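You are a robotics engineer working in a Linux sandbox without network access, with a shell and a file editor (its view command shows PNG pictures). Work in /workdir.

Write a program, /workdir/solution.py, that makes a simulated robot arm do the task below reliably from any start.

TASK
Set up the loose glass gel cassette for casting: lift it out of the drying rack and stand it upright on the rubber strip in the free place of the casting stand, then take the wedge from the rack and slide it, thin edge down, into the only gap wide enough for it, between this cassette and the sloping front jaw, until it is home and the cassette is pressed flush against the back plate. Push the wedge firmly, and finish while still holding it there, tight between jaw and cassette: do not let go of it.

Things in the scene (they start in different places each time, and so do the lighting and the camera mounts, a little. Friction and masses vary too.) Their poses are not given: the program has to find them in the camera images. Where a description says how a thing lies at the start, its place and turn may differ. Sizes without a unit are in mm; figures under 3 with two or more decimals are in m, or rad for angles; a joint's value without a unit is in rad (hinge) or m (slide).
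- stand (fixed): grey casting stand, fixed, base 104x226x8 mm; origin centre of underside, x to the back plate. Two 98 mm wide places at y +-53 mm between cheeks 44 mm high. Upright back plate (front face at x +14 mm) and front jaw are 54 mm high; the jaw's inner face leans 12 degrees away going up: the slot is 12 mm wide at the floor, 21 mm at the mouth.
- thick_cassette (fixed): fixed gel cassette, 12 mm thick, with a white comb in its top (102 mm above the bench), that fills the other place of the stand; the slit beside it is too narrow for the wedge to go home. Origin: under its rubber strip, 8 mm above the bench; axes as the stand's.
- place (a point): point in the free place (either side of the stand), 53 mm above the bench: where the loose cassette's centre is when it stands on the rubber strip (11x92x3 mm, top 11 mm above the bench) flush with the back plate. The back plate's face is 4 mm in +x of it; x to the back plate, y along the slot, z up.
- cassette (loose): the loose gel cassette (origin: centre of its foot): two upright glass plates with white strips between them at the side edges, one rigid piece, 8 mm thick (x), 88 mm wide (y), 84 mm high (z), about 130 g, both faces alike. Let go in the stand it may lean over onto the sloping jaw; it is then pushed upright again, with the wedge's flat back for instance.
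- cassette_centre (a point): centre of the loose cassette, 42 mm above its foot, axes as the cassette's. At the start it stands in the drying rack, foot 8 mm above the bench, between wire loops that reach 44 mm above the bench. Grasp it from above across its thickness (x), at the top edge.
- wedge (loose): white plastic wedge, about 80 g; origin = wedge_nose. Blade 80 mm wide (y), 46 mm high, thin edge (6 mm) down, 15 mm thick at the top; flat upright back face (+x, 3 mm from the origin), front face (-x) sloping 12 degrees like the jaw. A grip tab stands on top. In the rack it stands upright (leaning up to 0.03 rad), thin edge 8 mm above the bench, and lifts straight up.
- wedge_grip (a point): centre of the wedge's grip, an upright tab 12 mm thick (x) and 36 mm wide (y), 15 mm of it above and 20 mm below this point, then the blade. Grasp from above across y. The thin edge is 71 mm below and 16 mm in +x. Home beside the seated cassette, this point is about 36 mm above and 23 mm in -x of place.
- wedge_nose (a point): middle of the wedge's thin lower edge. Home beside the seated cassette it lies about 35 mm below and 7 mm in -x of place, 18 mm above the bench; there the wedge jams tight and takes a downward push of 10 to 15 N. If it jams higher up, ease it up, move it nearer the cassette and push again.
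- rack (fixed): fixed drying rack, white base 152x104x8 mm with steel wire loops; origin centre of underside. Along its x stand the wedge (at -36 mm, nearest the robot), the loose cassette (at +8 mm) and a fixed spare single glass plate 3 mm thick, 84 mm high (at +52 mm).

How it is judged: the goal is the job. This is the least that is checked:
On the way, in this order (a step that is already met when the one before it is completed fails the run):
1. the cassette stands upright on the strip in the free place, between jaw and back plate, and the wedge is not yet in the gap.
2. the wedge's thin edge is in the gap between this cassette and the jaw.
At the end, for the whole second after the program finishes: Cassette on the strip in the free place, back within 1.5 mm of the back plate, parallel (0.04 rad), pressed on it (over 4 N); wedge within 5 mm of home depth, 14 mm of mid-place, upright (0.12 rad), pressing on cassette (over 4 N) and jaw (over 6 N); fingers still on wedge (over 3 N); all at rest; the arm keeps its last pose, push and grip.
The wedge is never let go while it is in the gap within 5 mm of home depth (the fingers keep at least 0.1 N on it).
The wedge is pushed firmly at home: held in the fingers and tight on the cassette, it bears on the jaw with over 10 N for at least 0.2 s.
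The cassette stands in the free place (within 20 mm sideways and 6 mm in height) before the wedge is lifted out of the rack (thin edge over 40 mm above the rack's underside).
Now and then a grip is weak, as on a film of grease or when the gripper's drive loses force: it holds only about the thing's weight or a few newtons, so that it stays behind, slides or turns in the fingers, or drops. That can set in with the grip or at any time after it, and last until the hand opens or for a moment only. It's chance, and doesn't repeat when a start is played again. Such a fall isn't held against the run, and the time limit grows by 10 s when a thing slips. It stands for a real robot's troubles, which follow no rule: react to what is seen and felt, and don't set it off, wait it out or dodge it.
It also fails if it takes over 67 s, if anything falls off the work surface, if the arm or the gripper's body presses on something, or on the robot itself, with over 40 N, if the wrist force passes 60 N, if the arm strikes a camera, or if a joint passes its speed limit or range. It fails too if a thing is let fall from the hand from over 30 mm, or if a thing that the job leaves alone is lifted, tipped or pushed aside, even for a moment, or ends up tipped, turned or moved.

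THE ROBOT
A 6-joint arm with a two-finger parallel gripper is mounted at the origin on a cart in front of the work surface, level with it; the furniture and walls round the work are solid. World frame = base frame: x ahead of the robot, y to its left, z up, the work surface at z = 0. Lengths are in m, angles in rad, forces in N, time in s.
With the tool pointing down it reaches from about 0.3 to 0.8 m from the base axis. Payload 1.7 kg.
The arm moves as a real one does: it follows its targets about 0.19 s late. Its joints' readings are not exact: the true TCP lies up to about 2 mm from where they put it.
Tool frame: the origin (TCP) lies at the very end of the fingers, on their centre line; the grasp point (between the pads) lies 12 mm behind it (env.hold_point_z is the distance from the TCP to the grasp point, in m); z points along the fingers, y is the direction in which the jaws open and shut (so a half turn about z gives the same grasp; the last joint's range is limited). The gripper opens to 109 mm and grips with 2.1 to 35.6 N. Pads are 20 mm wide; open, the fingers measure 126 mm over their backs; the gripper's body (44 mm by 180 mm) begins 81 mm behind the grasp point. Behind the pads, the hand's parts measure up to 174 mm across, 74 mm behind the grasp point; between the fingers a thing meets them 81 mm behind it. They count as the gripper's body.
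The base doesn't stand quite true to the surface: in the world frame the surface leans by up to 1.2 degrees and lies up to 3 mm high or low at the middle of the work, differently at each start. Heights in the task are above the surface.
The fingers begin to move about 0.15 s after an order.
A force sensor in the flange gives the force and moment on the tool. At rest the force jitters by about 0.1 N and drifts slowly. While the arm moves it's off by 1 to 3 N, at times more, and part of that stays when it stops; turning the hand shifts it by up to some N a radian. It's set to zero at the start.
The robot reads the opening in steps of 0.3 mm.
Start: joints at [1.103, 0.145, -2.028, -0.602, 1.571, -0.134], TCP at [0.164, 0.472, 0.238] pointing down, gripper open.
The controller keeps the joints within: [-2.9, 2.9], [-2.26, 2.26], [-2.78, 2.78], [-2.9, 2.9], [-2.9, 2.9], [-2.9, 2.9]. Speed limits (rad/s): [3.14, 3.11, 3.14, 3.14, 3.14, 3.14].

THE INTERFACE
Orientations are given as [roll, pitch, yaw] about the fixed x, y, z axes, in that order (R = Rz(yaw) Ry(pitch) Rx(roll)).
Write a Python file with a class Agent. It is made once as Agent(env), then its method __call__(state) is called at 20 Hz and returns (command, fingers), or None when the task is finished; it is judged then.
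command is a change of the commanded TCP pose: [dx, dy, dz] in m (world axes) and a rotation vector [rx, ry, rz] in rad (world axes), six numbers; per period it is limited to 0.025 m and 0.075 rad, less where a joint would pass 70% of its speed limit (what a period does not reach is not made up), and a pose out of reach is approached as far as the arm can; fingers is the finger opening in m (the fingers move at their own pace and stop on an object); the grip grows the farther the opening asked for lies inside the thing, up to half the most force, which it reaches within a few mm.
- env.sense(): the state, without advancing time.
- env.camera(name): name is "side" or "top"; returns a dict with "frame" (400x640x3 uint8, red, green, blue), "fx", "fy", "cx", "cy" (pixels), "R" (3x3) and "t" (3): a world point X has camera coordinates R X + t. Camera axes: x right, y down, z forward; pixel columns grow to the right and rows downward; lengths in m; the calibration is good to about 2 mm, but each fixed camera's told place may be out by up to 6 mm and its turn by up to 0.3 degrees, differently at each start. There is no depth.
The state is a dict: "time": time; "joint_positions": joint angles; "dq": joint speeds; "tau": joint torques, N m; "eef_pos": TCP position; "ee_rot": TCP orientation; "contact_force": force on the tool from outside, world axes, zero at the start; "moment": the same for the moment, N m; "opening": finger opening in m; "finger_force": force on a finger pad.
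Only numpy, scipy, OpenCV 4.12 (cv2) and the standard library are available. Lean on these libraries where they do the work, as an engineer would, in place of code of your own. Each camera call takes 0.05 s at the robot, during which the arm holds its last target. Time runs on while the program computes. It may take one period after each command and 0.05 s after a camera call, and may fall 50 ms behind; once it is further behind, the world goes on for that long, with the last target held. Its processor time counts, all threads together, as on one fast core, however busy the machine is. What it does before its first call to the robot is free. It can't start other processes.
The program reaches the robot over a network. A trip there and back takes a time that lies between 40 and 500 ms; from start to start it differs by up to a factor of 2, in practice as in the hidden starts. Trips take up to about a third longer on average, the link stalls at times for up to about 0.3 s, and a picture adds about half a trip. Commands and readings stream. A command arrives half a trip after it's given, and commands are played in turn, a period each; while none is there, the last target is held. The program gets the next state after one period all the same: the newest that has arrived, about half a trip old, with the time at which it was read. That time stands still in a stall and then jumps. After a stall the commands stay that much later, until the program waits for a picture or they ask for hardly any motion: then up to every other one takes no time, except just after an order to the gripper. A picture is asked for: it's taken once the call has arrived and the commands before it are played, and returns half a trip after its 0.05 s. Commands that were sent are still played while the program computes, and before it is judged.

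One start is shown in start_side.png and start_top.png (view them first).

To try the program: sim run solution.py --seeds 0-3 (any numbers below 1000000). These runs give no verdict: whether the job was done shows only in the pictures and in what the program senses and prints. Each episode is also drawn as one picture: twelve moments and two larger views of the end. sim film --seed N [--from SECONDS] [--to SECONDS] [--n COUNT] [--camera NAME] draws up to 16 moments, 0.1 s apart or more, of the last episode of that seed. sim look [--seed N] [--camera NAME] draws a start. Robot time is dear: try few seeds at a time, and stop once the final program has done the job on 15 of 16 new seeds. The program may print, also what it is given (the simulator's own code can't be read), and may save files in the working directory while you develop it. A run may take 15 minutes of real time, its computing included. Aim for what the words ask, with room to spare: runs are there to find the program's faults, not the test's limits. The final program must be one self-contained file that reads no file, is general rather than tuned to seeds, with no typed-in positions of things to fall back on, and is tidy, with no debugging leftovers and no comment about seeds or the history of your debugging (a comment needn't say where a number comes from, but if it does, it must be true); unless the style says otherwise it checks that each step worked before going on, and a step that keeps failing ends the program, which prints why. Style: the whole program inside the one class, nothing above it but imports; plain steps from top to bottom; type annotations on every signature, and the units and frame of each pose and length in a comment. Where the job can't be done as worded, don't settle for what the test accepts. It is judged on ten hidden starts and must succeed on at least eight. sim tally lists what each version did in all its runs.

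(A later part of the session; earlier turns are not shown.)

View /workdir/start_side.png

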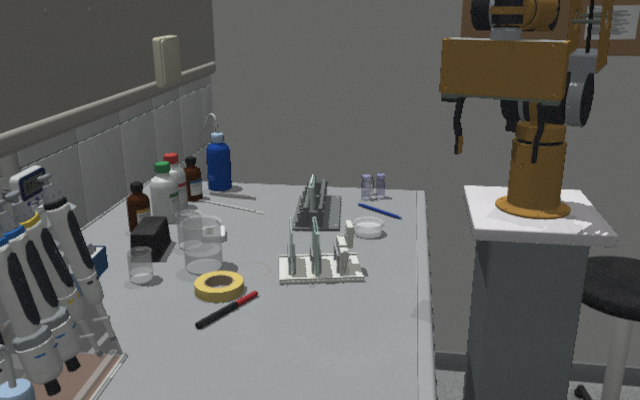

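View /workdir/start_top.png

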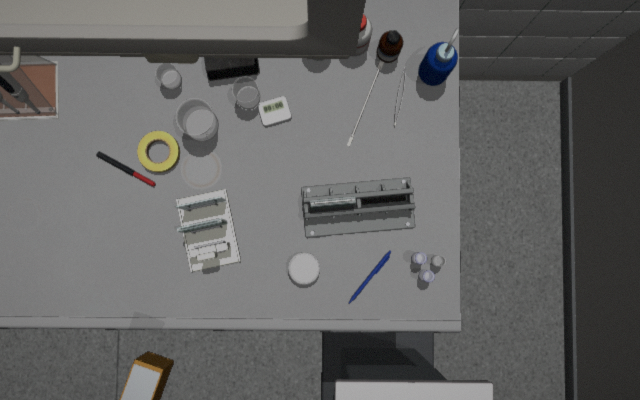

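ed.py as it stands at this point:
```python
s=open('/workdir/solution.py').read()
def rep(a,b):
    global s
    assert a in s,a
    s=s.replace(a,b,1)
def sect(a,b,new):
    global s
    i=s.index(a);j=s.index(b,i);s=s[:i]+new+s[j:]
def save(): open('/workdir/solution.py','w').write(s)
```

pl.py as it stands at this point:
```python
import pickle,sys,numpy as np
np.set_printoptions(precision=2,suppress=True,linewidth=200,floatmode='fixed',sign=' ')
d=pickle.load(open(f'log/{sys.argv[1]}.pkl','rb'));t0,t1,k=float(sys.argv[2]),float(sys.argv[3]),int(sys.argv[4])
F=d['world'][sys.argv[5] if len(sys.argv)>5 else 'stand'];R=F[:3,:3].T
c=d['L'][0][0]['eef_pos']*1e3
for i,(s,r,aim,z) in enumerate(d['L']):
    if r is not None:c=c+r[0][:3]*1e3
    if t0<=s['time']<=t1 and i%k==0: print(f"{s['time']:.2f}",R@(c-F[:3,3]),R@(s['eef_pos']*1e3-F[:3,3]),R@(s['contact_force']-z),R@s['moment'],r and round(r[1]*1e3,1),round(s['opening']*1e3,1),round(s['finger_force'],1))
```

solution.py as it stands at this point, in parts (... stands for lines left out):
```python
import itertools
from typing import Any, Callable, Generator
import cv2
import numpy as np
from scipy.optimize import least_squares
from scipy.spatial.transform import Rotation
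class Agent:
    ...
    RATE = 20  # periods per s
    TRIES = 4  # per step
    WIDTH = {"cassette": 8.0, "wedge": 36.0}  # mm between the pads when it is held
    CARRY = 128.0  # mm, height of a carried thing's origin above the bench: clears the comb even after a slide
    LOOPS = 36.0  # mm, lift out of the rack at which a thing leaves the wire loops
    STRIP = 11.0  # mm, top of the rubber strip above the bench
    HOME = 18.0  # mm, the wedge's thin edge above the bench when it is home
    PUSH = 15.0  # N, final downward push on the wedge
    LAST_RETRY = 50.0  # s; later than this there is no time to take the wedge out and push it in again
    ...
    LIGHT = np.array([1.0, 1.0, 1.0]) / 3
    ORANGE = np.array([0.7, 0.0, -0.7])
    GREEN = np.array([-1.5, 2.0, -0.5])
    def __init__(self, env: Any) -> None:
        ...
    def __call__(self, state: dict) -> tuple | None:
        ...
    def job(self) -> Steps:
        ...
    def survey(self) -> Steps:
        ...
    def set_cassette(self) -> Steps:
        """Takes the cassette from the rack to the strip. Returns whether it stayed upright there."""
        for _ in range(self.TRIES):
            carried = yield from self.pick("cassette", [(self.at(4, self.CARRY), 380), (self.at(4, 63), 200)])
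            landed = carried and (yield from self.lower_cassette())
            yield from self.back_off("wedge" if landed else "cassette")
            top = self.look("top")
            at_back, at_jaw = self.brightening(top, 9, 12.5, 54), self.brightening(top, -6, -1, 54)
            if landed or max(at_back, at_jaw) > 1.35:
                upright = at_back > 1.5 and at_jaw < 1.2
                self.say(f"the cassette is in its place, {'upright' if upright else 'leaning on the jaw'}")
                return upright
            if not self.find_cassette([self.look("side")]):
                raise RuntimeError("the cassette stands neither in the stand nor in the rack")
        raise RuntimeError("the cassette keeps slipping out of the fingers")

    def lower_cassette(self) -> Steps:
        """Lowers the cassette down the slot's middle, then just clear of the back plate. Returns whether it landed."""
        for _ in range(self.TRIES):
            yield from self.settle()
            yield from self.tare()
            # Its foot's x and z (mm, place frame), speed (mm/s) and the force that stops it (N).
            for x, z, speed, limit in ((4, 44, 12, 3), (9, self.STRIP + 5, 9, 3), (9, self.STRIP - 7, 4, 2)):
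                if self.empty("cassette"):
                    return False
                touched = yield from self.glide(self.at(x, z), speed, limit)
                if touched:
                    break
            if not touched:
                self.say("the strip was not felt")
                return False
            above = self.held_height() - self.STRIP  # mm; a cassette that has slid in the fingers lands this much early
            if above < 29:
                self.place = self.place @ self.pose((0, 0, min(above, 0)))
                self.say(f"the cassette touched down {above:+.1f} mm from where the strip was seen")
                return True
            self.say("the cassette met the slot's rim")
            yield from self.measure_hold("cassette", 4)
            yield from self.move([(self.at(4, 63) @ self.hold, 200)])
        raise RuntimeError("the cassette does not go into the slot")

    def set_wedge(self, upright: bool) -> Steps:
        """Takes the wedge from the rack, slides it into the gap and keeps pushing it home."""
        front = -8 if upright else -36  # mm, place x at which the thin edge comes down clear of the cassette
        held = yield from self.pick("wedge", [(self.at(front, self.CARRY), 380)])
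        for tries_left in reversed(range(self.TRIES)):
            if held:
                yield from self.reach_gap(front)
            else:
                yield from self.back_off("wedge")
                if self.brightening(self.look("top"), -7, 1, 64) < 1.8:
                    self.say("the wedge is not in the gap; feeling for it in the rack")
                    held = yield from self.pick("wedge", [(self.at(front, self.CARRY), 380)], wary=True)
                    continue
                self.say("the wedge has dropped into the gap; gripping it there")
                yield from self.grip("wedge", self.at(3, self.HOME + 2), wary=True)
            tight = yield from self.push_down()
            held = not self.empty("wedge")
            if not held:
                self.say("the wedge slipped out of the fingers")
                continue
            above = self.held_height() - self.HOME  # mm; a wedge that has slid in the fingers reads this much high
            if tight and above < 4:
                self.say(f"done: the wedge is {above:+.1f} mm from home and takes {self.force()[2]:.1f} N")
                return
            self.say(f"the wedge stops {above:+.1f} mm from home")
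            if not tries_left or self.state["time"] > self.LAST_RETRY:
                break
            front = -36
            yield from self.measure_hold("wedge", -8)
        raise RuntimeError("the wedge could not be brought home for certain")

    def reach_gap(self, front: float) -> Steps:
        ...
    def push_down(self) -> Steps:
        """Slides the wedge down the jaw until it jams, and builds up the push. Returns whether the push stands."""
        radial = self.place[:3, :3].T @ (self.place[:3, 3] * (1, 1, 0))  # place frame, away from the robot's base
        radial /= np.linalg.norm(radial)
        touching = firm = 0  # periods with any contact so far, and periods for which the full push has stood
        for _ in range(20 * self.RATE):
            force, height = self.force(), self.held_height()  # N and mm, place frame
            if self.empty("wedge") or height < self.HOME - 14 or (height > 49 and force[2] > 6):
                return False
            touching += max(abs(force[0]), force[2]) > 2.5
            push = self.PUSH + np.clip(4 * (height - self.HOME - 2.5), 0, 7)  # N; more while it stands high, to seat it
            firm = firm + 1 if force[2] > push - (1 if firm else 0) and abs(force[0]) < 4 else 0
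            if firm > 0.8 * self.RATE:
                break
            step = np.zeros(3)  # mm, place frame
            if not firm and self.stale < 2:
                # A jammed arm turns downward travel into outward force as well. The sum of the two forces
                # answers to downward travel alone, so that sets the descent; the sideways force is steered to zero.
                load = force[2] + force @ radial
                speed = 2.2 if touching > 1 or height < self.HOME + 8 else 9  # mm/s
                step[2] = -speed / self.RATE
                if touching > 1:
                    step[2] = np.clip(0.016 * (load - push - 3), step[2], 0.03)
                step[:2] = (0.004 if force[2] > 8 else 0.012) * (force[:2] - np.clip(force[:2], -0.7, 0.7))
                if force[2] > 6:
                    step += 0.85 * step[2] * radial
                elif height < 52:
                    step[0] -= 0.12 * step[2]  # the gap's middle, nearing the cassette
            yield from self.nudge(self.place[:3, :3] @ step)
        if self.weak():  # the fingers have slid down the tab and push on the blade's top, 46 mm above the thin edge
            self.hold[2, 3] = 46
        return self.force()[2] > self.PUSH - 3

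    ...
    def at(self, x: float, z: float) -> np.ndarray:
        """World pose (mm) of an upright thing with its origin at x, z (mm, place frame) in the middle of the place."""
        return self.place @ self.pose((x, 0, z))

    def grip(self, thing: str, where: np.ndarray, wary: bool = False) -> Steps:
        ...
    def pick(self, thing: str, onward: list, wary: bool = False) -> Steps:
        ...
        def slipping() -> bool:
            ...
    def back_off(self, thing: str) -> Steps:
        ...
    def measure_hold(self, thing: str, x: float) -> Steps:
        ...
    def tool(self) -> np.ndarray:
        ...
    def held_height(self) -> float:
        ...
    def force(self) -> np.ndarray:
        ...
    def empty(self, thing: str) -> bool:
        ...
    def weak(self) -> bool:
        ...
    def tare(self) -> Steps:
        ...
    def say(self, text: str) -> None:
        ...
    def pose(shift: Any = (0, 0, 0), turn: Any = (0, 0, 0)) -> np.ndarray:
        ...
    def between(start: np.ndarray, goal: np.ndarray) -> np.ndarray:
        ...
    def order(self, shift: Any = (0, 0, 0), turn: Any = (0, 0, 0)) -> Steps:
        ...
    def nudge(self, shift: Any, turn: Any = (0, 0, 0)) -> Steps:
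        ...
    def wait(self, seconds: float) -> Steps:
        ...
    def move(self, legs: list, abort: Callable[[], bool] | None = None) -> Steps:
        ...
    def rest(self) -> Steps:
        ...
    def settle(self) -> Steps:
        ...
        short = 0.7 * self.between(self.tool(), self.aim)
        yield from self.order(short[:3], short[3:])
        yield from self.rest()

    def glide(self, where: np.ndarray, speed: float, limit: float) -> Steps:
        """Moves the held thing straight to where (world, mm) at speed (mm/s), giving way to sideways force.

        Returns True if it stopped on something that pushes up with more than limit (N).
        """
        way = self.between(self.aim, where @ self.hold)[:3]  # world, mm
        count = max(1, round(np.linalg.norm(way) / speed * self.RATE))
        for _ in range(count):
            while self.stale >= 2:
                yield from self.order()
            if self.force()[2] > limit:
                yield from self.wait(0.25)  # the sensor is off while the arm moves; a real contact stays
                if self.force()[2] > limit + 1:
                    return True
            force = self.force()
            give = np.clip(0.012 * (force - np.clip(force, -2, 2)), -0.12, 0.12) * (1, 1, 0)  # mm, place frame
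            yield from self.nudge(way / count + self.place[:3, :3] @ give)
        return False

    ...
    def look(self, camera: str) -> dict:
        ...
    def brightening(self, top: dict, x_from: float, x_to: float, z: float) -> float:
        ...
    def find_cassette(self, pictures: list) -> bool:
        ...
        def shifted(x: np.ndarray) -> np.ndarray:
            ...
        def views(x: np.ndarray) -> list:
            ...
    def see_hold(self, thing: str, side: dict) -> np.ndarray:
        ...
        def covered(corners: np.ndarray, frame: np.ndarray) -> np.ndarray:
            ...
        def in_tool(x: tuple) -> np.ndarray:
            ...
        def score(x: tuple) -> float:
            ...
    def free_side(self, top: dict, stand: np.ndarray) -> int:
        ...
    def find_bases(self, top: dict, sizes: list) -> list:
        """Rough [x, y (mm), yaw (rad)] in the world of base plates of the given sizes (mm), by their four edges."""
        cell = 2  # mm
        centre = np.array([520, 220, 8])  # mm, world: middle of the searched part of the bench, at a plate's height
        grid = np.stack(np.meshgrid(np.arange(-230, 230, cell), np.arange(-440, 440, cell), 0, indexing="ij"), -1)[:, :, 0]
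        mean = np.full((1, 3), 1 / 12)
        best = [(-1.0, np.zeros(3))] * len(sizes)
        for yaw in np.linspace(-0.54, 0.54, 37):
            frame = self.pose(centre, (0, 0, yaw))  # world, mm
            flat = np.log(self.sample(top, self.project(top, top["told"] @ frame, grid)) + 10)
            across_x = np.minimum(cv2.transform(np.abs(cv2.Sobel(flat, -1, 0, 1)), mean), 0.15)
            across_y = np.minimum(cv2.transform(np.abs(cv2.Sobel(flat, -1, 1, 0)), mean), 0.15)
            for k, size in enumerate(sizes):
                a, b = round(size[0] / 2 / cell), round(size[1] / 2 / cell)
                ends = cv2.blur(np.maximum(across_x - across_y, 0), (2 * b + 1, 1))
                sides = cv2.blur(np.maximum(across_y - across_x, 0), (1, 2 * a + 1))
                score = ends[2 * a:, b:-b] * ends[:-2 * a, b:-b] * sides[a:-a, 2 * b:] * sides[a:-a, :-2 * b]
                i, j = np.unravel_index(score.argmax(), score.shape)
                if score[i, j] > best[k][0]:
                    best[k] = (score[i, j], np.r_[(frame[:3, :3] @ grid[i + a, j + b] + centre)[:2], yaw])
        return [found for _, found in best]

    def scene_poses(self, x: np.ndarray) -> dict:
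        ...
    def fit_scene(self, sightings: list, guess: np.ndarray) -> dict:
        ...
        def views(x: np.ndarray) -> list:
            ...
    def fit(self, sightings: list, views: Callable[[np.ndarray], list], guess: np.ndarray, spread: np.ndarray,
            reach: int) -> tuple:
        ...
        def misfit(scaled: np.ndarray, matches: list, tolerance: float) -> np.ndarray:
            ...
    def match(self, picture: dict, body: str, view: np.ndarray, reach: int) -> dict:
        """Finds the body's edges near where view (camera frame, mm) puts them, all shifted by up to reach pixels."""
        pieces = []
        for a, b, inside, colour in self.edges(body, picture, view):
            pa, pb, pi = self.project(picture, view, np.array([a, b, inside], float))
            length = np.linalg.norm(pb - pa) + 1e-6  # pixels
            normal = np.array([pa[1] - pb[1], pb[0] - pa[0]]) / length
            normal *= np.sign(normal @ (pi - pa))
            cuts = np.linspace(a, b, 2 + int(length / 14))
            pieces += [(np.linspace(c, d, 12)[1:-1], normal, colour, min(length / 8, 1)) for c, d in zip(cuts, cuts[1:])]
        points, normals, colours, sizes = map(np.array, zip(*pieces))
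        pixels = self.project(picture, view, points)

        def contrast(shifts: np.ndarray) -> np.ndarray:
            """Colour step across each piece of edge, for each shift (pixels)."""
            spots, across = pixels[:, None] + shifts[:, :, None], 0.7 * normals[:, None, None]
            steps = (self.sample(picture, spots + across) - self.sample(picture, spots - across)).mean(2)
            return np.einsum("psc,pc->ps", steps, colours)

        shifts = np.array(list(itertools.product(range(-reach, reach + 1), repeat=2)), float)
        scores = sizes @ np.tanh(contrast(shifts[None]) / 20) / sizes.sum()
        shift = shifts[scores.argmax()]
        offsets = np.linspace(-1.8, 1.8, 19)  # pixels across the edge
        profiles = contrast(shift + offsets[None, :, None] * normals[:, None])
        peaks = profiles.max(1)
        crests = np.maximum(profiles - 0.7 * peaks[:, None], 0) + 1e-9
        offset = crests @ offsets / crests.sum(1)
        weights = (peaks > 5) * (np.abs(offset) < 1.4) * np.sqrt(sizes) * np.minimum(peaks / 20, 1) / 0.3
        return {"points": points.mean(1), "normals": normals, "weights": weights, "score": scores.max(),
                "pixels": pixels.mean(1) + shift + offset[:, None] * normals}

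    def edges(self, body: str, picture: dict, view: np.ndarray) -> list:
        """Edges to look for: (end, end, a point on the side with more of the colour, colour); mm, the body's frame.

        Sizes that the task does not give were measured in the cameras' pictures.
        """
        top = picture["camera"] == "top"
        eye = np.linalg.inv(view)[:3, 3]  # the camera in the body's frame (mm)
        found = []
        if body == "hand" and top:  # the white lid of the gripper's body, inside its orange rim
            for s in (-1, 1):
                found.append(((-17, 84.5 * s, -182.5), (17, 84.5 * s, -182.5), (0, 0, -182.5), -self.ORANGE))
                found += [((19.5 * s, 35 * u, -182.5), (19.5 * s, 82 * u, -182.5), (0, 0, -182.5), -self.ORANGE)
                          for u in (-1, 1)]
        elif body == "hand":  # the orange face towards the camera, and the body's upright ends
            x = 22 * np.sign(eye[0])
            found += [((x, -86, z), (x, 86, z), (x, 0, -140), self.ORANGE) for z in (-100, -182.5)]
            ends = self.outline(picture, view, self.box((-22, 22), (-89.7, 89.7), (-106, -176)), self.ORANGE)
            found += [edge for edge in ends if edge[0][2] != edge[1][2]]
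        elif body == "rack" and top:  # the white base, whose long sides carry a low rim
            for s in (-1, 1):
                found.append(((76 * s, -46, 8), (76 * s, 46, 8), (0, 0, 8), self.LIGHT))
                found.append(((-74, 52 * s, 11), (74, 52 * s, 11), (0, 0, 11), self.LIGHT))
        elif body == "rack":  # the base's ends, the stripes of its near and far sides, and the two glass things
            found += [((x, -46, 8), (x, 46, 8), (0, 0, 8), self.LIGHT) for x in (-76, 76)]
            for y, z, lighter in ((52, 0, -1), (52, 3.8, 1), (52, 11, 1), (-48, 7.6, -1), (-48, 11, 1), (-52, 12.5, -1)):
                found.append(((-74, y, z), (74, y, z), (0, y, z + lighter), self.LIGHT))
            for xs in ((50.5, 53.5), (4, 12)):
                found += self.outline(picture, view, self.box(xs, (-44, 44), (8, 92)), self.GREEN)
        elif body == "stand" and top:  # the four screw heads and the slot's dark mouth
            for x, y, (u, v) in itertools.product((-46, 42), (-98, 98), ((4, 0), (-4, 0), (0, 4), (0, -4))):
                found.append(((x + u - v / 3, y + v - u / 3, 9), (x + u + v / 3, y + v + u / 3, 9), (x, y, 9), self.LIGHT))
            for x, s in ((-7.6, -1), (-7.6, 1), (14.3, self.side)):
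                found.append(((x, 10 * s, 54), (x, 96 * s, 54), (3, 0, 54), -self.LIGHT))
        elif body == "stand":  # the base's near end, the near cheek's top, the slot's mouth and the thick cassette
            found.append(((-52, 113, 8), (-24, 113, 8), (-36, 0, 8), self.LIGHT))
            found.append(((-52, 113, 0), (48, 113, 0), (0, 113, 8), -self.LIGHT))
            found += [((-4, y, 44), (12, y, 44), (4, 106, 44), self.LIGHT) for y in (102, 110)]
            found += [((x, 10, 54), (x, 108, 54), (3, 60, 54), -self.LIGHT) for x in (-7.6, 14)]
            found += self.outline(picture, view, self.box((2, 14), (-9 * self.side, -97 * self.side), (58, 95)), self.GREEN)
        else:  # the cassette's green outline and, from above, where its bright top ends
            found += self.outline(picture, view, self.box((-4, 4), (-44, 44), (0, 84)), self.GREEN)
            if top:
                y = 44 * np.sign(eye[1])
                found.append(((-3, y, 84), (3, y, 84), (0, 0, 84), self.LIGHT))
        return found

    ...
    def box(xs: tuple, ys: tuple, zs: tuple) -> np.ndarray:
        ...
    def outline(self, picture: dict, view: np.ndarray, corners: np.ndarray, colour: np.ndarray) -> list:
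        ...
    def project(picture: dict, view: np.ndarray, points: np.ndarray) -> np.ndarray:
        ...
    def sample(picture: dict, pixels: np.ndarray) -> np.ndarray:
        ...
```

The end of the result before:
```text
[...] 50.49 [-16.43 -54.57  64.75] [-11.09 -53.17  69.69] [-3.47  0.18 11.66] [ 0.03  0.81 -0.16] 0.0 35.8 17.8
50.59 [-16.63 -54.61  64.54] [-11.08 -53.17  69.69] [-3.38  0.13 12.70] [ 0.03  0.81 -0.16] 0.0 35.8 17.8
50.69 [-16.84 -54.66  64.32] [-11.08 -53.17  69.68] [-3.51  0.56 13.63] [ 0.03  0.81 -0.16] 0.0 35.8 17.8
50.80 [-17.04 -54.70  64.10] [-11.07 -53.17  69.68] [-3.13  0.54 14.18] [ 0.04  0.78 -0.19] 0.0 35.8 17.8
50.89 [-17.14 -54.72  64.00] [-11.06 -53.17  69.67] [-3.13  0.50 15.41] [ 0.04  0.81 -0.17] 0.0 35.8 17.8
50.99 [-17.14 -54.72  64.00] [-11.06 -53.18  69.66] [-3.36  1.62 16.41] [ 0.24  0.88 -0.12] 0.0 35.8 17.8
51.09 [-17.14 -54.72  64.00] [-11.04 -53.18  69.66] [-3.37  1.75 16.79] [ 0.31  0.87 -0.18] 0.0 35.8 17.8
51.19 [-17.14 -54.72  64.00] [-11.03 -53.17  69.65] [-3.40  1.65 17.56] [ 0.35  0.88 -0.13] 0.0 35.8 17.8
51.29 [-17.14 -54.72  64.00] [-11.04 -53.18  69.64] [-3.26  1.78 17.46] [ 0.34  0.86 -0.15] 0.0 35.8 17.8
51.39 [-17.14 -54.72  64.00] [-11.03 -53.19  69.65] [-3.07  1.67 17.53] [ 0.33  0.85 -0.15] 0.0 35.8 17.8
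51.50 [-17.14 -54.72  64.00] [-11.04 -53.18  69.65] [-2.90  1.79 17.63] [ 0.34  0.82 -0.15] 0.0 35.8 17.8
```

```bash
cd /workdir; python3 - <<'E'
from ed import *
rep("at_back > 1.5 and at_jaw < 1.2","at_back > 1.5 and at_jaw < 1.4")
rep("-7, 1, 64) < 1.8","-7, 1, 64) < 2.1")
rep("""                speed = 2.2 if touching > 1 or height < self.HOME + 8 else 9  # mm/s
""","""                speed = 2.2 if touching > 1 or height < self.HOME + 8 else 9  # mm/s
                speed *= np.clip(2 + force @ radial / 5, 0, 1)  # slower while the outward force is being eased
""")
rep("(0.004 if force[2] > 8 else 0.012)","(0.007 if force[2] > 8 else 0.012)")
rep("""            while self.stale >= 2:
                yield from self.order()
""","""            while self.stale >= 2:
                yield from self.order()
            if 1000 * self.state["opening"] < 4:  # the fingers have closed on nothing
                return False
""")
rep("""                if self.empty("cassette"):
                    return False
                touched""","""                touched""")
rep("""        Returns True if it stopped on something that pushes up with more than limit (N).""","""        Returns whether it stopped on something that pushes up with more than limit (N).""")
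rep('''            at_back, at_jaw = self''','''            # Upright, its bright top covers the dark slot by the back plate; leaning, its face covers it by the jaw.
            at_back, at_jaw = self''')
rep('''                if self.brightening(self.look("top"), -7, 1, 64) < 2.1:''','''                if self.brightening(self.look("top"), -7, 1, 64) < 2.1:  # where the blade's white top would be''')
rep('''        grid = np.stack(np.meshgrid(np.arange(-230, 230, cell), np.arange(-440, 440, cell), 0, indexing="ij"), -1)[:, :, 0]
''','''        xs, ys = np.arange(-230, 230, cell), np.arange(-440, 440, cell)  # mm from the centre, turned by yaw
        grid = np.stack(np.meshgrid(xs, ys, 0, indexing="ij"), -1)[:, :, 0]
''')
rep('''        """World pose (mm) of an upright thing with its origin at x, z (mm, place frame) in the middle of the place."""''','''        """World pose (mm) of an upright thing in the middle of the place, its origin at x, z (mm, place frame)."""''')
save()
E
awk 'length>120{print FILENAME": "FNR": "length}' solution.py; sed -n 1,300p solution.py
```

```text
solution.py: 558: 121
solution.py: 604: 121
solution.py: 610: 123
solution.py: 618: 124
import itertools
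from typing import Any, Callable, Generator

import cv2
import numpy as np
from scipy.optimize import least_squares
from scipy.spatial.transform import Rotation


class Agent:
    """Stands the loose gel cassette in the casting stand and wedges it against the back plate.

    Lengths are in mm, angles in rad, forces in N, times in s; only the robot's own interface is in m.
    A pose is a 4x4 matrix. Frames: world, tool, rack, stand, cassette and wedge as the task gives them,
    and "place": the stand's frame shifted along y to the middle of the free place, z = 0 on the bench.
    """

    Steps = Generator[tuple, None, Any]  # yields one (command, fingers) per period

    RATE = 20  # periods per s
    TRIES = 4  # per step
    WIDTH = {"cassette": 8.0, "wedge": 36.0}  # mm between the pads when it is held
    CARRY = 128.0  # mm, height of a carried thing's origin above the bench: clears the comb even after a slide
    LOOPS = 36.0  # mm, lift out of the rack at which a thing leaves the wire loops
    STRIP = 11.0  # mm, top of the rubber strip above the bench
    HOME = 18.0  # mm, the wedge's thin edge above the bench when it is home
    PUSH = 15.0  # N, final downward push on the wedge
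    LAST_RETRY = 50.0  # s; later than this there is no time to take the wedge out and push it in again

    # Weights (red, green, blue) of the colour that changes across an edge.
    LIGHT = np.array([1.0, 1.0, 1.0]) / 3
    ORANGE = np.array([0.7, 0.0, -0.7])
    GREEN = np.array([-1.5, 2.0, -0.5])

    def __init__(self, env: Any) -> None:
        self.env = env
        self.state: dict = {}
        self.stale = 0  # periods since a new reading arrived
        self.aim = np.eye(4)  # where the tool has been sent (world, mm)
        self.opening = 30.0  # mm, asked of the fingers
        self.zero = np.zeros(3)  # N, world: the force reading without contact
        self.side = 1  # sign of the free place's y in the stand's frame
        self.scene: dict = {}  # poses found by the survey (mm), see scene_poses
        self.place = np.eye(4)  # world, mm
        self.first: dict = {}  # each camera's picture of the untouched scene
        self.hold = np.eye(4)  # the tool in the held thing's frame (mm)
        down = self.pose(turn=(np.pi, 0, 0))
        self.grasp = {  # the tool in each thing's frame (mm); on the wedge the fingertips overhang the blade's top
            "cassette": self.pose((0, 0, 57), (0, 0, np.pi / 2)) @ down,
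            "wedge": self.pose((-14, 0, 52)) @ down,
        }
        self.steps = self.job()

    def __call__(self, state: dict) -> tuple | None:
        self.stale = self.stale + 1 if state["time"] == self.state.get("time") else 0
        self.state = state
        try:
            return next(self.steps, None)
        except RuntimeError as reason:
            self.say(f"giving up: {reason}")
            return None

    # ------------------------------------------------------------------ the job

    def job(self) -> Steps:
        yield from self.survey()
        upright = yield from self.set_cassette()
        yield from self.set_wedge(upright)

    def survey(self) -> Steps:
        """Finds rack, stand and cassette, and corrects both cameras by showing them the hand over each fixture."""
        self.aim = self.tool()
        self.first = {"top": self.look("top"), "side": self.look("side")}
        guess = np.r_[np.zeros(15), *self.find_bases(self.first["top"], [(152, 104), (104, 226)])]
        rough = self.scene_poses(guess)
        self.side = self.free_side(self.first["top"], rough["stand"])
        sightings = list(itertools.product(self.first.values(), ("rack", "stand")))
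        # The tool 125 mm above the bench: over the free place (stand frame), then over the cassette (rack frame).
        for spot in (rough["stand"] @ self.pose((0, 53 * self.side, 68)), rough["rack"] @ self.pose((8, 0, 68))):
            yield from self.move([(spot @ self.grasp["cassette"], 400)])
            yield from self.rest()
            sightings += [(self.look("top"), "hand"), (self.look("side"), "hand")]
        self.scene = self.fit_scene(sightings, guess)
        self.place = self.scene["stand"] @ self.pose((0, 53 * self.side, 0))
        if not self.find_cassette(list(self.first.values())):
            raise RuntimeError("no cassette is seen in the rack")
        self.say(f"the free place is the {'left' if self.side > 0 else 'right'} one")

    def set_cassette(self) -> Steps:
        """Takes the cassette from the rack to the strip. Returns whether it stayed upright there."""
        for _ in range(self.TRIES):
            carried = yield from self.pick("cassette", [(self.at(4, self.CARRY), 380), (self.at(4, 63), 200)])
            landed = carried and (yield from self.lower_cassette())
            yield from self.back_off("wedge" if landed else "cassette")
            top = self.look("top")
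            # Upright, its bright top covers the dark slot by the back plate; leaning, its face covers it by the jaw.
            at_back, at_jaw = self.brightening(top, 9, 12.5, 54), self.brightening(top, -6, -1, 54)
            if landed or max(at_back, at_jaw) > 1.35:
                upright = at_back > 1.5 and at_jaw < 1.4
                self.say(f"the cassette is in its place, {'upright' if upright else 'leaning on the jaw'}")
                return upright
            if not self.find_cassette([self.look("side")]):
                raise RuntimeError("the cassette stands neither in the stand nor in the rack")
        raise RuntimeError("the cassette keeps slipping out of the fingers")

    def lower_cassette(self) -> Steps:
        """Lowers the cassette down the slot's middle, then just clear of the back plate. Returns whether it landed."""
        for _ in range(self.TRIES):
            yield from self.settle()
            yield from self.tare()
            # Its foot's x and z (mm, place frame), speed (mm/s) and the force that stops it (N).
            for x, z, speed, limit in ((4, 44, 12, 3), (9, self.STRIP + 5, 9, 3), (9, self.STRIP - 7, 4, 2)):
                touched = yield from self.glide(self.at(x, z), speed, limit)
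                if touched:
                    break
            if not touched:
                self.say("the strip was not felt")
                return False
            above = self.held_height() - self.STRIP  # mm; a cassette that has slid in the fingers lands this much early
            if above < 29:
                self.place = self.place @ self.pose((0, 0, min(above, 0)))
                self.say(f"the cassette touched down {above:+.1f} mm from where the strip was seen")
                return True
            self.say("the cassette met the slot's rim")
            yield from self.measure_hold("cassette", 4)
            yield from self.move([(self.at(4, 63) @ self.hold, 200)])
        raise RuntimeError("the cassette does not go into the slot")

    def set_wedge(self, upright: bool) -> Steps:
        """Takes the wedge from the rack, slides it into the gap and keeps pushing it home."""
        front = -8 if upright else -36  # mm, place x at which the thin edge comes down clear of the cassette
        held = yield from self.pick("wedge", [(self.at(front, self.CARRY), 380)])
        for tries_left in reversed(range(self.TRIES)):
            if held:
                yield from self.reach_gap(front)
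            else:
                yield from self.back_off("wedge")
                if self.brightening(self.look("top"), -7, 1, 64) < 2.1:  # where the blade's white top would be
                    self.say("the wedge is not in the gap; feeling for it in the rack")
                    held = yield from self.pick("wedge", [(self.at(front, self.CARRY), 380)], wary=True)
                    continue
                self.say("the wedge has dropped into the gap; gripping it there")
                yield from self.grip("wedge", self.at(3, self.HOME + 2), wary=True)
            tight = yield from self.push_down()
            held = not self.empty("wedge")
            if not held:
                self.say("the wedge slipped out of the fingers")
                continue
            above = self.held_height() - self.HOME  # mm; a wedge that has slid in the fingers reads this much high
            if tight and above < 4:
                self.say(f"done: the wedge is {above:+.1f} mm from home and takes {self.force()[2]:.1f} N")
                return
            self.say(f"the wedge stops {above:+.1f} mm from home")
            if not tries_left or self.state["time"] > self.LAST_RETRY:
                break
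            front = -36
            yield from self.measure_hold("wedge", -8)
        raise RuntimeError("the wedge could not be brought home for certain")

    def reach_gap(self, front: float) -> Steps:
        """Comes down at place x = front (mm) and brings the thin edge over the gap, righting a leaning cassette."""
        if front < -20:
            yield from self.move([(self.at(front, self.CARRY) @ self.hold, 200), (self.at(front, 62) @ self.hold, 200)])
            yield from self.move([(self.at(-1.5, 61) @ self.hold, 35)])
        else:
            yield from self.move([(self.at(-1.5, 61) @ self.hold, 120)])
        yield from self.settle()
        yield from self.tare()

    def push_down(self) -> Steps:
        """Slides the wedge down the jaw until it jams, and builds up the push. Returns whether the push stands."""
        radial = self.place[:3, :3].T @ (self.place[:3, 3] * (1, 1, 0))  # place frame, away from the robot's base
        radial /= np.linalg.norm(radial)
        touching = firm = 0  # periods with any contact so far, and periods for which the full push has stood
        for _ in range(20 * self.RATE):
            force, height = self.force(), self.held_height()  # N and mm, place frame
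            if self.empty("wedge") or height < self.HOME - 14 or (height > 49 and force[2] > 6):
                return False
            touching += max(abs(force[0]), force[2]) > 2.5
            push = self.PUSH + np.clip(4 * (height - self.HOME - 2.5), 0, 7)  # N; more while it stands high, to seat it
            firm = firm + 1 if force[2] > push - (1 if firm else 0) and abs(force[0]) < 4 else 0
            if firm > 0.8 * self.RATE:
                break
            step = np.zeros(3)  # mm, place frame
            if not firm and self.stale < 2:
                # A jammed arm turns downward travel into outward force as well. The sum of the two forces
                # answers to downward travel alone, so that sets the descent; the sideways force is steered to zero.
                load = force[2] + force @ radial
                speed = 2.2 if touching > 1 or height < self.HOME + 8 else 9  # mm/s
                speed *= np.clip(2 + force @ radial / 5, 0, 1)  # slower while the outward force is being eased
                step[2] = -speed / self.RATE
                if touching > 1:
                    step[2] = np.clip(0.016 * (load - push - 3), step[2], 0.03)
                step[:2] = (0.007 if force[2] > 8 else 0.012) * (force[:2] - np.clip(force[:2], -0.7, 0.7))
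                if force[2] > 6:
                    step += 0.85 * step[2] * radial
                elif height < 52:
                    step[0] -= 0.12 * step[2]  # the gap's middle, nearing the cassette
            yield from self.nudge(self.place[:3, :3] @ step)
        if self.weak():  # the fingers have slid down the tab and push on the blade's top, 46 mm above the thin edge
            self.hold[2, 3] = 46
        return self.force()[2] > self.PUSH - 3

    # ------------------------------------------------------------------ handling

    def at(self, x: float, z: float) -> np.ndarray:
        """World pose (mm) of an upright thing in the middle of the place, its origin at x, z (mm, place frame)."""
        return self.place @ self.pose((x, 0, z))

    def grip(self, thing: str, where: np.ndarray, wary: bool = False) -> Steps:
        """Comes down on the thing at where (world, mm), feeling its way if wary, and closes the fingers."""
        self.opening = self.WIDTH[thing] + 22
        self.hold = self.grasp[thing].copy()
        goal = where @ self.hold  # world, mm
        yield from self.move([(self.pose((0, 0, max(self.aim[2, 3] - goal[2, 3], 0))) @ goal, 380)])
        if wary:
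            yield from self.move([(self.pose((0, 0, 40)) @ goal, 150)])
            yield from self.rest()
            yield from self.tare()
            if (yield from self.glide(where, 18, 5)):
                yield from self.move([(self.pose((0, 0, 40)) @ goal, 150)])
                raise RuntimeError(f"the {thing} lies in the fingers' way, where they cannot grasp it")
        else:
            yield from self.move([(goal, 150)])
        yield from self.settle()
        yield from self.tare()
        self.opening = 0.0
        yield from self.wait(0.4)
        for _ in range(self.RATE):
            if not self.weak():
                break
            yield from self.order()
        if self.empty(thing):
            raise RuntimeError(f"the {thing} is not where it can be grasped")
        self.hold[2, 3] = (np.linalg.inv(where) @ self.tool())[2, 3]

    def pick(self, thing: str, onward: list, wary: bool = False) -> Steps:
        """Lifts the thing out of the rack and carries it on through [(its world pose in mm, mm/s)].

        A grip that is weak while the thing is still between the loops is made anew. Returns whether it is still held.
        """
        where = self.scene[thing]  # world, mm
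        lifted = self.pose(self.scene["rack"][:3, 2] * (self.CARRY - 8)) @ where  # world, mm

        def slipping() -> bool:
            in_loops = (self.aim - where @ self.hold)[2, 3] < self.LOOPS
            return self.empty(thing) or (self.weak() and in_loops)

        for _ in range(self.TRIES):
            yield from self.grip(thing, where, wary)
            legs = [(goal @ self.hold, speed) for goal, speed in [(lifted, 200)] + onward]
            if (yield from self.move(legs, slipping)):
                return True
            yield from self.rest()
            if self.empty(thing):
                self.say(f"the {thing} slipped out of the fingers")
                return False
            self.say(f"the grip on the {thing} is weak; setting it back to grip anew")
            yield from self.tare()
            yield from self.glide(where, 15, 4)
            self.opening, wary = self.WIDTH[thing] + 22, False
            yield from self.wait(0.5)
        raise RuntimeError(f"no firm grip on the {thing}")

    def back_off(self, thing: str) -> Steps:
        """Opens the fingers, rises, and waits over the thing's spot in the rack, leaving both cameras a clear view."""
        self.opening = 1000 * self.state["opening"] + 18
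        yield from self.wait(0.4)
        goal = self.pose((0, 0, 72)) @ self.scene[thing] @ self.grasp[thing]  # world, mm
        up = self.pose((0, 0, max(goal[2, 3] - self.aim[2, 3], 0))) @ self.aim  # world, mm
        yield from self.move([(up, 200), (goal, 380)])
        self.opening = self.WIDTH[thing] + 22
        yield from self.rest()

    def measure_hold(self, thing: str, x: float) -> Steps:
        """Raises the thing to see how it has slid and turned in the fingers; ends with it upright over place x (mm)."""
        high = self.at(x, self.CARRY + 45)  # world, mm: there the side camera has only the wall behind it
        sight = high[:3, 3] - np.linalg.inv(self.first["side"]["told"])[:3, 3]  # world, mm
        edge_on = np.arctan2(sight[0], -sight[1]) - np.arctan2(high[1, 0], high[0, 0])  # rad about z
        shown = high @ self.pose(turn=(0, 0, edge_on - (0.8 if thing == "cassette" else 0.25)))  # world, mm
        yield from self.move([(self.pose((0, 0, 12)) @ self.aim, 40), (self.at(x, self.CARRY) @ self.hold, 150),
                              (shown @ self.hold, 150)])
        yield from self.rest()
        if not self.empty(thing):
            self.hold = self.see_hold(thing, self.look("side"))
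        yield from self.move([(self.at(x, self.CARRY) @ self.hold, 150)])

    # ------------------------------------------------------------------ feeling

    def tool(self) -> np.ndarray:
        """The tool's measured pose (world, mm)."""
        return self.pose(1000 * self.state["eef_pos"], Rotation.from_euler("xyz", self.state["ee_rot"]).as_rotvec())

    def held_height(self) -> float:
        """Height of the held thing's origin (mm, place frame)."""
        return (np.linalg.inv(self.place) @ self.tool() @ np.linalg.inv(self.hold))[2, 3]

    def force(self) -> np.ndarray:
        """Force on the tool since the last tare (N, place frame)."""
        return self.place[:3, :3].T @ (self.state["contact_force"] - self.zero)
```

```bash
cd /workdir; python3 - <<'E'
from ed import *
sect('''            top = self.look("top")
            # Upright''','''        raise RuntimeError("the cassette keeps''','''            if not landed and self.find_cassette([self.look("side")]):
                continue
            # Upright, its bright top covers the dark slot by the back plate; leaning, its face covers it by the jaw.
            top = self.look("top")
            at_back, at_jaw = self.brightening(top, 9, 12.5, 54), self.brightening(top, -6, -1, 54)
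            if not landed and max(at_back, at_jaw) < 1.3:
                raise RuntimeError("the cassette stands neither in the stand nor in the rack")
            upright = at_back > 1.5 and at_jaw < 1.4
            self.say(f"the cassette is in its place, {'upright' if upright else 'perhaps leaning on the jaw'}")
            return upright
''')
sect("        if self.weak():  # the fingers have slid","        return self.force()[2] > self.PUSH - 3","")
rep('''        """Slides the wedge down the jaw until it jams, and builds up the push. Returns whether the push stands."""''','''        """Slides the wedge down the jaw until it jams, and builds up the push. Returns whether the push stands.

        Should the grip give, the fingers slide down the tab and their tips push on the blade's top instead.
        """''')
rep('''            pieces += [(np.linspace(c, d, 12)[1:-1], normal, colour, min(length / 8, 1)) for c, d in zip(cuts, cuts[1:])]''','''            size = min(length / 8, 1)
            pieces += [(np.linspace(c, d, 12)[1:-1], normal, colour, size) for c, d in zip(cuts, cuts[1:])]''')
rep('''            for y, z, lighter in ((52, 0, -1), (52, 3.8, 1), (52, 11, 1), (-48, 7.6, -1), (-48, 11, 1), (-52, 12.5, -1)):''','''            near, far = [(52, 0, -1), (52, 3.8, 1), (52, 11, 1)], [(-48, 7.6, -1), (-48, 11, 1), (-52, 12.5, -1)]
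            for y, z, lighter in near + far:''')
rep('''                found.append(((x + u - v / 3, y + v - u / 3, 9), (x + u + v / 3, y + v + u / 3, 9), (x, y, 9), self.LIGHT))''','''                a, b = (x + u - v / 3, y + v - u / 3, 9), (x + u + v / 3, y + v + u / 3, 9)
                found.append((a, b, (x, y, 9), self.LIGHT))''')
rep('''            found += self.outline(picture, view, self.box((2, 14), (-9 * self.side, -97 * self.side), (58, 95)), self.GREEN)''','''            thick = self.box((2, 14), (-9 * self.side, -97 * self.side), (58, 95))
            found += self.outline(picture, view, thick, self.GREEN)''')
save()
E
awk 'length>120{print FNR}' solution.py; sim run solution.py --seeds 100-107 | grep -v drawn
```

```text
seed 100: ran (38.87 s, 0.42 s of it while the program computed)
  peaks (forces smoothed over 0.04 s; joint_speed as a share of its limit): {'wrist_N': 15.76, 'joint_speed': 0.52}
  printed:
      5.2 s  the free place is the left one
     17.8 s  the cassette touched down +0.2 mm from where the strip was seen
     21.8 s  the cassette is in its place, upright
     37.5 s  done: the wedge is +0.4 mm from home and takes 16.2 N
seed 101: ran (41.5 s, 0.42 s of it while the program computed)
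  peaks (forces smoothed over 0.04 s; joint_speed as a share of its limit): {'wrist_N': 28.7, 'joint_speed': 0.61}
  printed:
      6.4 s  the free place is the right one
     19.6 s  the cassette touched down +0.1 mm from where the strip was seen
     23.3 s  the cassette is in its place, upright
     40.1 s  done: the wedge is +0.4 mm from home and takes 16.7 N
seed 102: ran (38.68 s, 0.42 s of it while the program computed)
  peaks (forces smoothed over 0.04 s; joint_speed as a share of its limit): {'wrist_N': 14.9, 'joint_speed': 0.54}
  printed:
      5.5 s  the free place is the left one
     18.2 s  the cassette touched down -0.1 mm from where the strip was seen
     21.5 s  the cassette is in its place, upright
     37.3 s  done: the wedge is +0.2 mm from home and takes 15.5 N
seed 103: ran (44.95 s, 0.41 s of it while the program computed)
  peaks (forces smoothed over 0.04 s; joint_speed as a share of its limit): {'wrist_N': 32.82, 'joint_speed': 0.57}
  printed:
      6.4 s  the free place is the right one
      9.9 s  the grip on the cassette is weak; setting it back to grip anew
     23.3 s  the cassette touched down +0.2 mm from where the strip was seen
     27.1 s  the cassette is in its place, upright
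     43.5 s  done: the wedge is +0.5 mm from home and takes 17.5 N
seed 104: ran (40.32 s, 0.38 s of it while the program computed)
  peaks (forces smoothed over 0.04 s; joint_speed as a share of its limit): {'wrist_N': 15.41, 'joint_speed': 0.57}
  printed:
      5.8 s  the free place is the right one
     18.9 s  the cassette touched down -0.9 mm from where the strip was seen
     22.5 s  the cassette is in its place, upright
     38.9 s  done: the wedge is +0.3 mm from home and takes 15.8 N
seed 105: ran (47.34 s, 0.47 s of it while the program computed)
  peaks (forces smoothed over 0.04 s; joint_speed as a share of its limit): {'wrist_N': 16.76, 'joint_speed': 0.52}
  printed:
      5.3 s  the free place is the left one
     17.8 s  the cassette touched down +0.0 mm from where the strip was seen
     21.5 s  the cassette is in its place, upright
     45.9 s  done: the wedge is +0.1 mm from home and takes 18.1 N
seed 106: ran (41.74 s, 0.41 s of it while the program computed)
  peaks (forces smoothed over 0.04 s; joint_speed as a share of its limit): {'wrist_N': 26.33, 'joint_speed': 0.55}
  printed:
      6.0 s  the free place is the left one
     18.5 s  the cassette touched down -0.2 mm from where the strip was seen
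     22.4 s  the cassette is in its place, perhaps leaning on the jaw
     40.3 s  done: the wedge is +0.2 mm from home and takes 17.8 N
seed 107: ran (44.41 s, 0.42 s of it while the program computed)
  peaks (forces smoothed over 0.04 s; joint_speed as a share of its limit): {'wrist_N': 15.28, 'joint_speed': 0.53}
  printed:
      5.7 s  the free place is the left one
      9.6 s  the cassette slipped out of the fingers
     23.5 s  the cassette touched down -0.2 mm from where the strip was seen
     27.3 s  the cassette is in its place, upright
     43.0 s  done: the wedge is +0.1 mm from home and takes 16.1 N
8 run
```

```bash
cd /workdir; python3 - <<'E'
import cv2,glob,numpy as np
R=[]
for s in range(100,108):
    im=cv2.imread(sorted(glob.glob(f'pics/film_*_{s}.png'))[-1]);R.append(cv2.resize(im[830:1010,810:970],None,fx=3,fy=3,interpolation=cv2.INTER_CUBIC))
cv2.imwrite('m.png',np.vstack([np.hstack(R[:4]),np.hstack(R[4:])]))
E
sim film --seed 105 --from 24 --to 46 --n 12 --camera side
```

View /workdir/m.png

```text
picture: /workdir/pics/part_0_105.png
```

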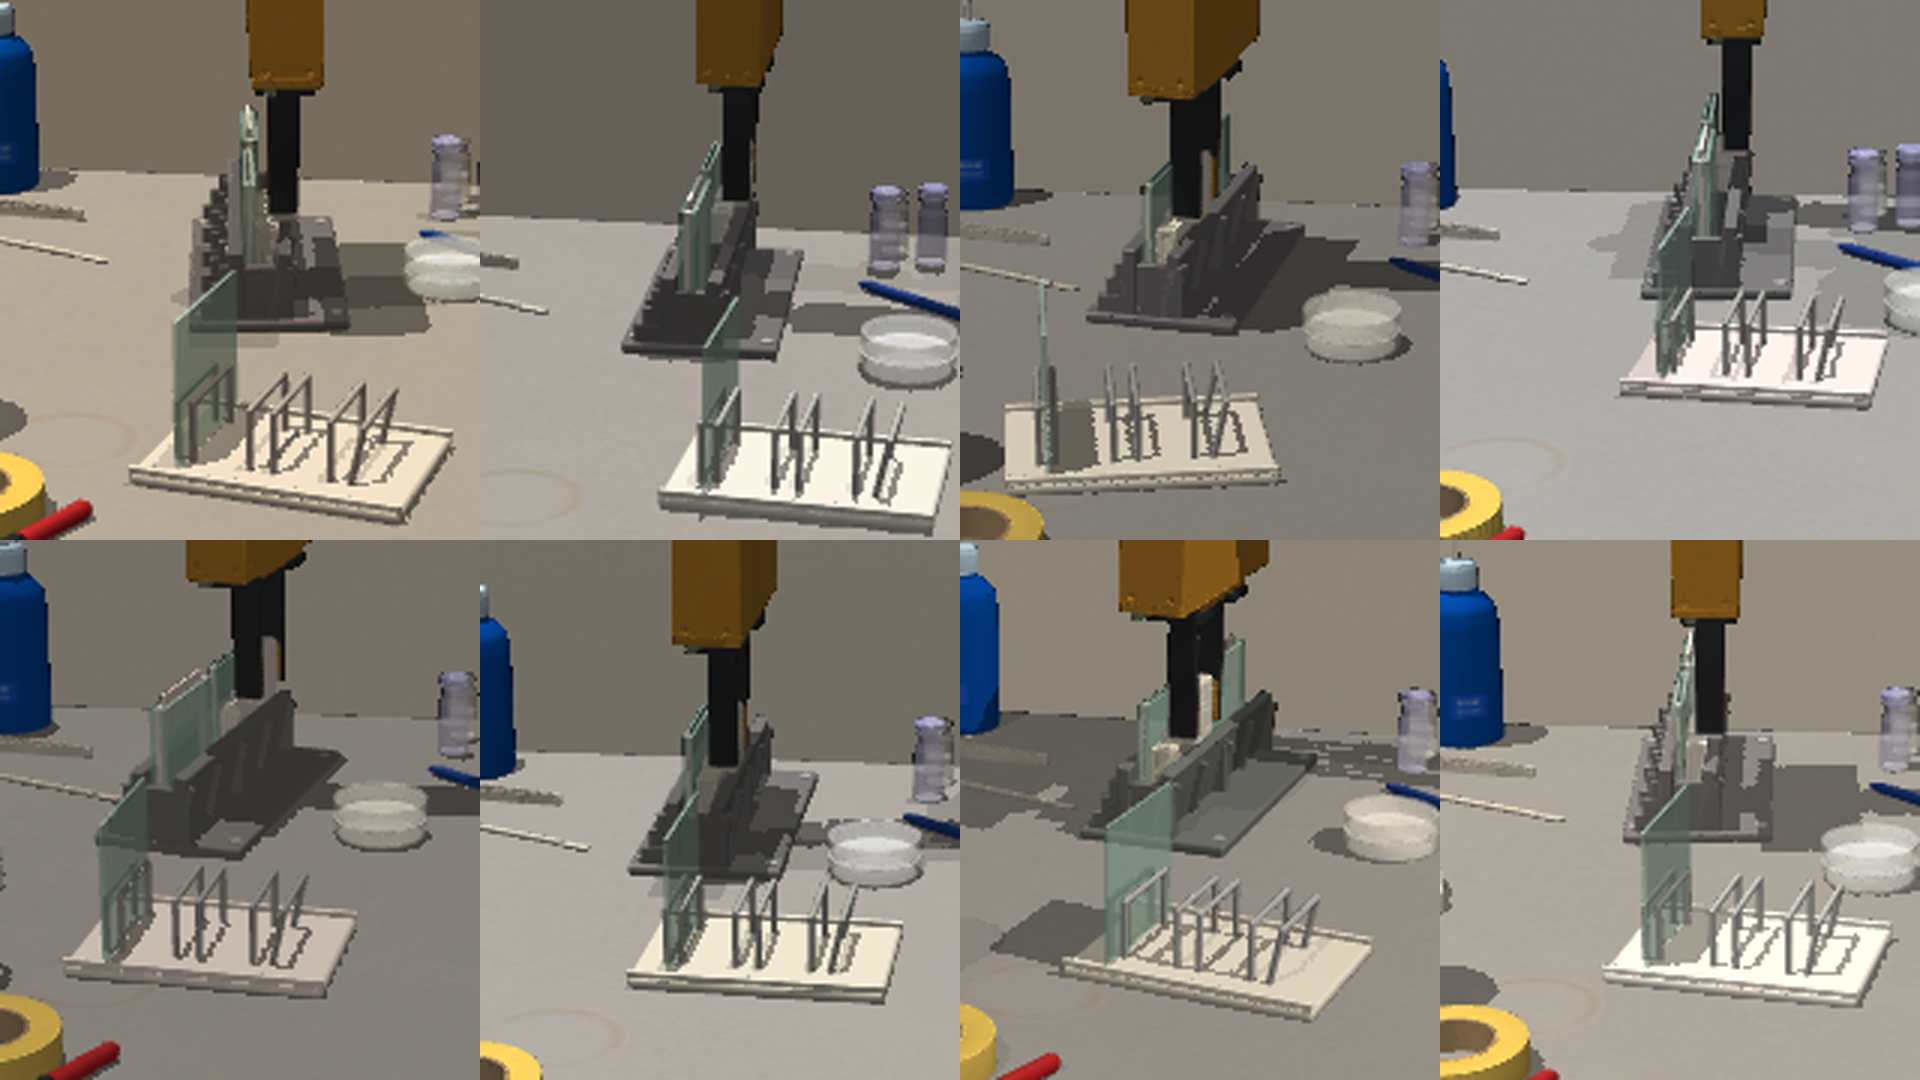

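```bash
cd /workdir; cat solution.py logtail.py > dev.py; sim run dev.py --seeds 105 | grep -v drawn; n=$(basename $(ls -t log/*|head -1) .pkl); python3 pl.py $n 27 48 8
```

```text
seed 105: ran (45.24 s, 0.43 s of it while the program computed)
  peaks (forces smoothed over 0.04 s; joint_speed as a share of its limit): {'wrist_N': 14.03, 'joint_speed': 0.52}
  printed:
      5.2 s  the free place is the left one
     17.8 s  the cassette touched down +0.0 mm from where the strip was seen
     21.5 s  the cassette is in its place, upright
     43.8 s  done: the wedge is +0.2 mm from home and takes 15.0 N
    log r2330_4887 [ 4.2 -0.8 18.2]
1 run
27.27 [-16.05  52.41 110.69] [-15.81  52.79 111.74] [ 0.14  0.22 -1.23] [ 0.06  0.09 -0.06] 0.0 35.8 17.8
27.68 [-16.05  52.41 109.79] [-15.87  52.78 111.51] [ 0.24 -0.23  0.26] [ 0.07  0.08 -0.06] 0.0 35.8 17.8
28.07 [-16.05  52.41 106.19] [-15.66  52.81 109.95] [ 0.04 -0.13  0.49] [ 0.08  0.04 -0.08] 0.0 35.8 17.8
28.48 [-16.05  52.41 102.59] [-15.84  52.79 106.25] [ 0.57 -0.72  0.63] [ 0.07  0.03 -0.10] 0.0 35.8 17.8
28.87 [-15.94  52.40  98.99] [-15.84  52.79 102.74] [ 0.64 -0.30 -0.15] [ 0.09  0.09 -0.08] 0.0 35.8 17.8
29.27 [-15.51  52.39  95.39] [-15.64  52.88  99.07] [ 0.12 -0.66  0.56] [ 0.08  0.06 -0.10] 0.0 35.8 17.8
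29.68 [-15.08  52.39  91.79] [-15.25  52.92  95.49] [ 0.58 -0.35  0.50] [ 0.07  0.06 -0.07] 0.0 35.8 17.8
30.07 [-14.64  52.39  88.19] [-14.82  52.96  91.93] [ 0.11 -0.05  0.16] [ 0.09  0.08 -0.07] 0.0 35.8 17.8
30.48 [-14.21  52.37  84.59] [-14.32  52.71  88.33] [ 0.57 -1.15  0.40] [ 0.09  0.07 -0.11] 0.0 35.8 17.8
30.87 [-13.77  52.35  80.99] [-13.93  52.76  84.81] [ 0.08 -0.95  0.02] [ 0.10  0.07 -0.09] 0.0 35.8 17.8
31.27 [-13.34  52.33  77.39] [-13.49  52.81  81.14] [ 0.33 -0.68  0.93] [ 0.08  0.05 -0.09] 0.0 35.8 17.8
31.68 [-12.90  52.32  73.79] [-12.93  52.87  77.71] [ 1.28 -1.04  1.21] [ 0.09 -0.14 -0.09] 0.0 35.8 17.8
32.08 [-12.66  52.32  72.91] [-12.37  52.84  74.95] [ 3.02 -0.52  3.03] [ 0.08 -0.56 -0.10] 0.0 35.8 17.8
32.48 [-12.19  52.32  72.03] [-12.23  52.60  73.86] [ 5.30  0.31  4.44] [ 0.16 -1.08 -0.08] 0.0 35.8 17.8
32.88 [-12.17  52.21  71.14] [-11.96  52.54  73.18] [ 5.13 -0.45  7.66] [ 0.12 -0.92 -0.08] 0.0 35.8 17.8
33.27 [-12.68  52.05  70.25] [-11.69  52.52  72.67] [ 3.53 -0.23  9.34] [ 0.09 -0.50 -0.04] 0.0 35.8 17.8
33.67 [-13.32  51.88  69.37] [-11.45  52.50  72.20] [ 1.42 -0.24  9.48] [ 0.08  0.03 -0.07] 0.0 35.8 17.8
34.07 [-14.03  51.72  68.48] [-11.28  52.49  71.92] [  1.12   0.56  10.08] [ 0.18  0.06 -0.07] 0.0 35.8 17.8
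34.47 [-14.47  51.60  67.86] [-11.23  52.47  71.80] [  2.25   0.84  11.83] [ 0.28 -0.10 -0.08] 0.0 35.8 17.8
34.88 [-14.62  51.55  67.51] [-11.18  52.44  71.66] [  3.41   0.76  12.05] [ 0.35 -0.22 -0.09] 0.0 35.8 17.8
35.27 [-14.66  51.52  67.27] [-11.11  52.41  71.53] [  3.39   1.10  12.72] [ 0.35 -0.26 -0.07] 0.0 35.8 17.8
35.67 [-14.66  51.49  67.08] [-11.05  52.39  71.40] [  3.45   0.79  13.05] [ 0.37 -0.26 -0.10] 0.0 35.8 17.8
36.08 [-14.64  51.47  66.91] [-11.00  52.37  71.26] [  3.54   0.79  12.67] [ 0.36 -0.33 -0.09] 0.0 35.8 17.8
36.48 [-14.57  51.45  66.79] [-10.95  52.34  71.14] [  4.11   0.51  13.05] [ 0.32 -0.34 -0.06] 0.0 35.8 17.8
36.88 [-14.44  51.43  66.71] [-10.89  52.35  71.06] [  4.24   0.46  13.68] [ 0.28 -0.34 -0.09] 0.0 35.8 17.8
37.27 [-14.23  51.43  66.71] [-10.88  52.34  70.99] [  4.41   0.32  14.07] [ 0.28 -0.44 -0.13] 0.0 35.8 17.8
37.67 [-13.89  51.46  66.86] [-10.87  52.34  70.97] [  4.66   0.27  14.57] [ 0.27 -0.48 -0.11] 0.0 35.8 17.8
38.08 [-13.51  51.50  67.05] [-10.87  52.33  70.97] [  4.76   0.17  14.62] [ 0.27 -0.47 -0.13] 0.0 35.8 17.8
38.48 [-13.14  51.53  67.22] [-10.88  52.34  70.96] [  4.62   0.10  14.45] [ 0.28 -0.48 -0.12] 0.0 35.8 17.8
38.88 [-12.75  51.56  67.41] [-10.89  52.33  70.96] [  4.85   0.26  14.45] [ 0.29 -0.49 -0.10] 0.0 35.8 17.8
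39.27 [-12.67  51.54  67.27] [-10.86  52.34  70.95] [  3.88   0.04  12.21] [ 0.23 -0.28 -0.11] 0.0 35.8 17.8
39.67 [-12.64  51.51  67.08] [-10.71  52.29  70.58] [  4.39   1.30  12.33] [ 0.47 -0.41 -0.08] 0.0 35.8 17.8
40.08 [-12.49  51.50  67.01] [-10.66  52.27  70.45] [  4.33   0.41  13.00] [ 0.36 -0.29 -0.09] 0.0 35.8 17.8
40.48 [-12.40  51.48  66.88] [-10.59  52.26  70.31] [ 4.19 -0.12 12.45] [ 0.29 -0.27 -0.11] 0.0 35.8 17.8
40.87 [-12.33  51.45  66.73] [-10.52  52.26  70.16] [ 4.04 -0.53 12.96] [ 0.20 -0.30 -0.13] 0.0 35.8 17.8
41.27 [-12.24  51.43  66.59] [-10.46  52.21  69.96] [  3.77   1.00  13.10] [ 0.46 -0.33 -0.11] 0.0 35.8 17.8
41.67 [-12.15  51.41  66.48] [-10.40  52.19  69.83] [  4.17   0.47  12.62] [ 0.37 -0.41 -0.10] 0.0 35.8 17.8
42.08 [-12.05  51.39  66.38] [-10.35  52.18  69.72] [  3.66   0.36  13.45] [ 0.27 -0.30 -0.09] 0.0 35.8 17.8
42.47 [-11.98  51.37  66.27] [-10.30  52.18  69.60] [  3.36   0.06  13.69] [ 0.23 -0.25 -0.09] 0.0 35.8 17.8
42.88 [-11.91  51.35  66.18] [-10.25  52.17  69.51] [ 3.61 -0.10 14.01] [ 0.18 -0.27 -0.11] 0.0 35.8 17.8
43.27 [-11.89  51.36  66.17] [-10.23  52.15  69.46] [  2.62   1.11  14.84] [ 0.46 -0.09 -0.12] 0.0 35.8 17.8
43.60 [-11.89  51.36  66.17] [-10.23  52.15  69.46] [  2.48   0.95  14.89] [ 0.47 -0.10 -0.12] 0.0 35.8 17.8
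```

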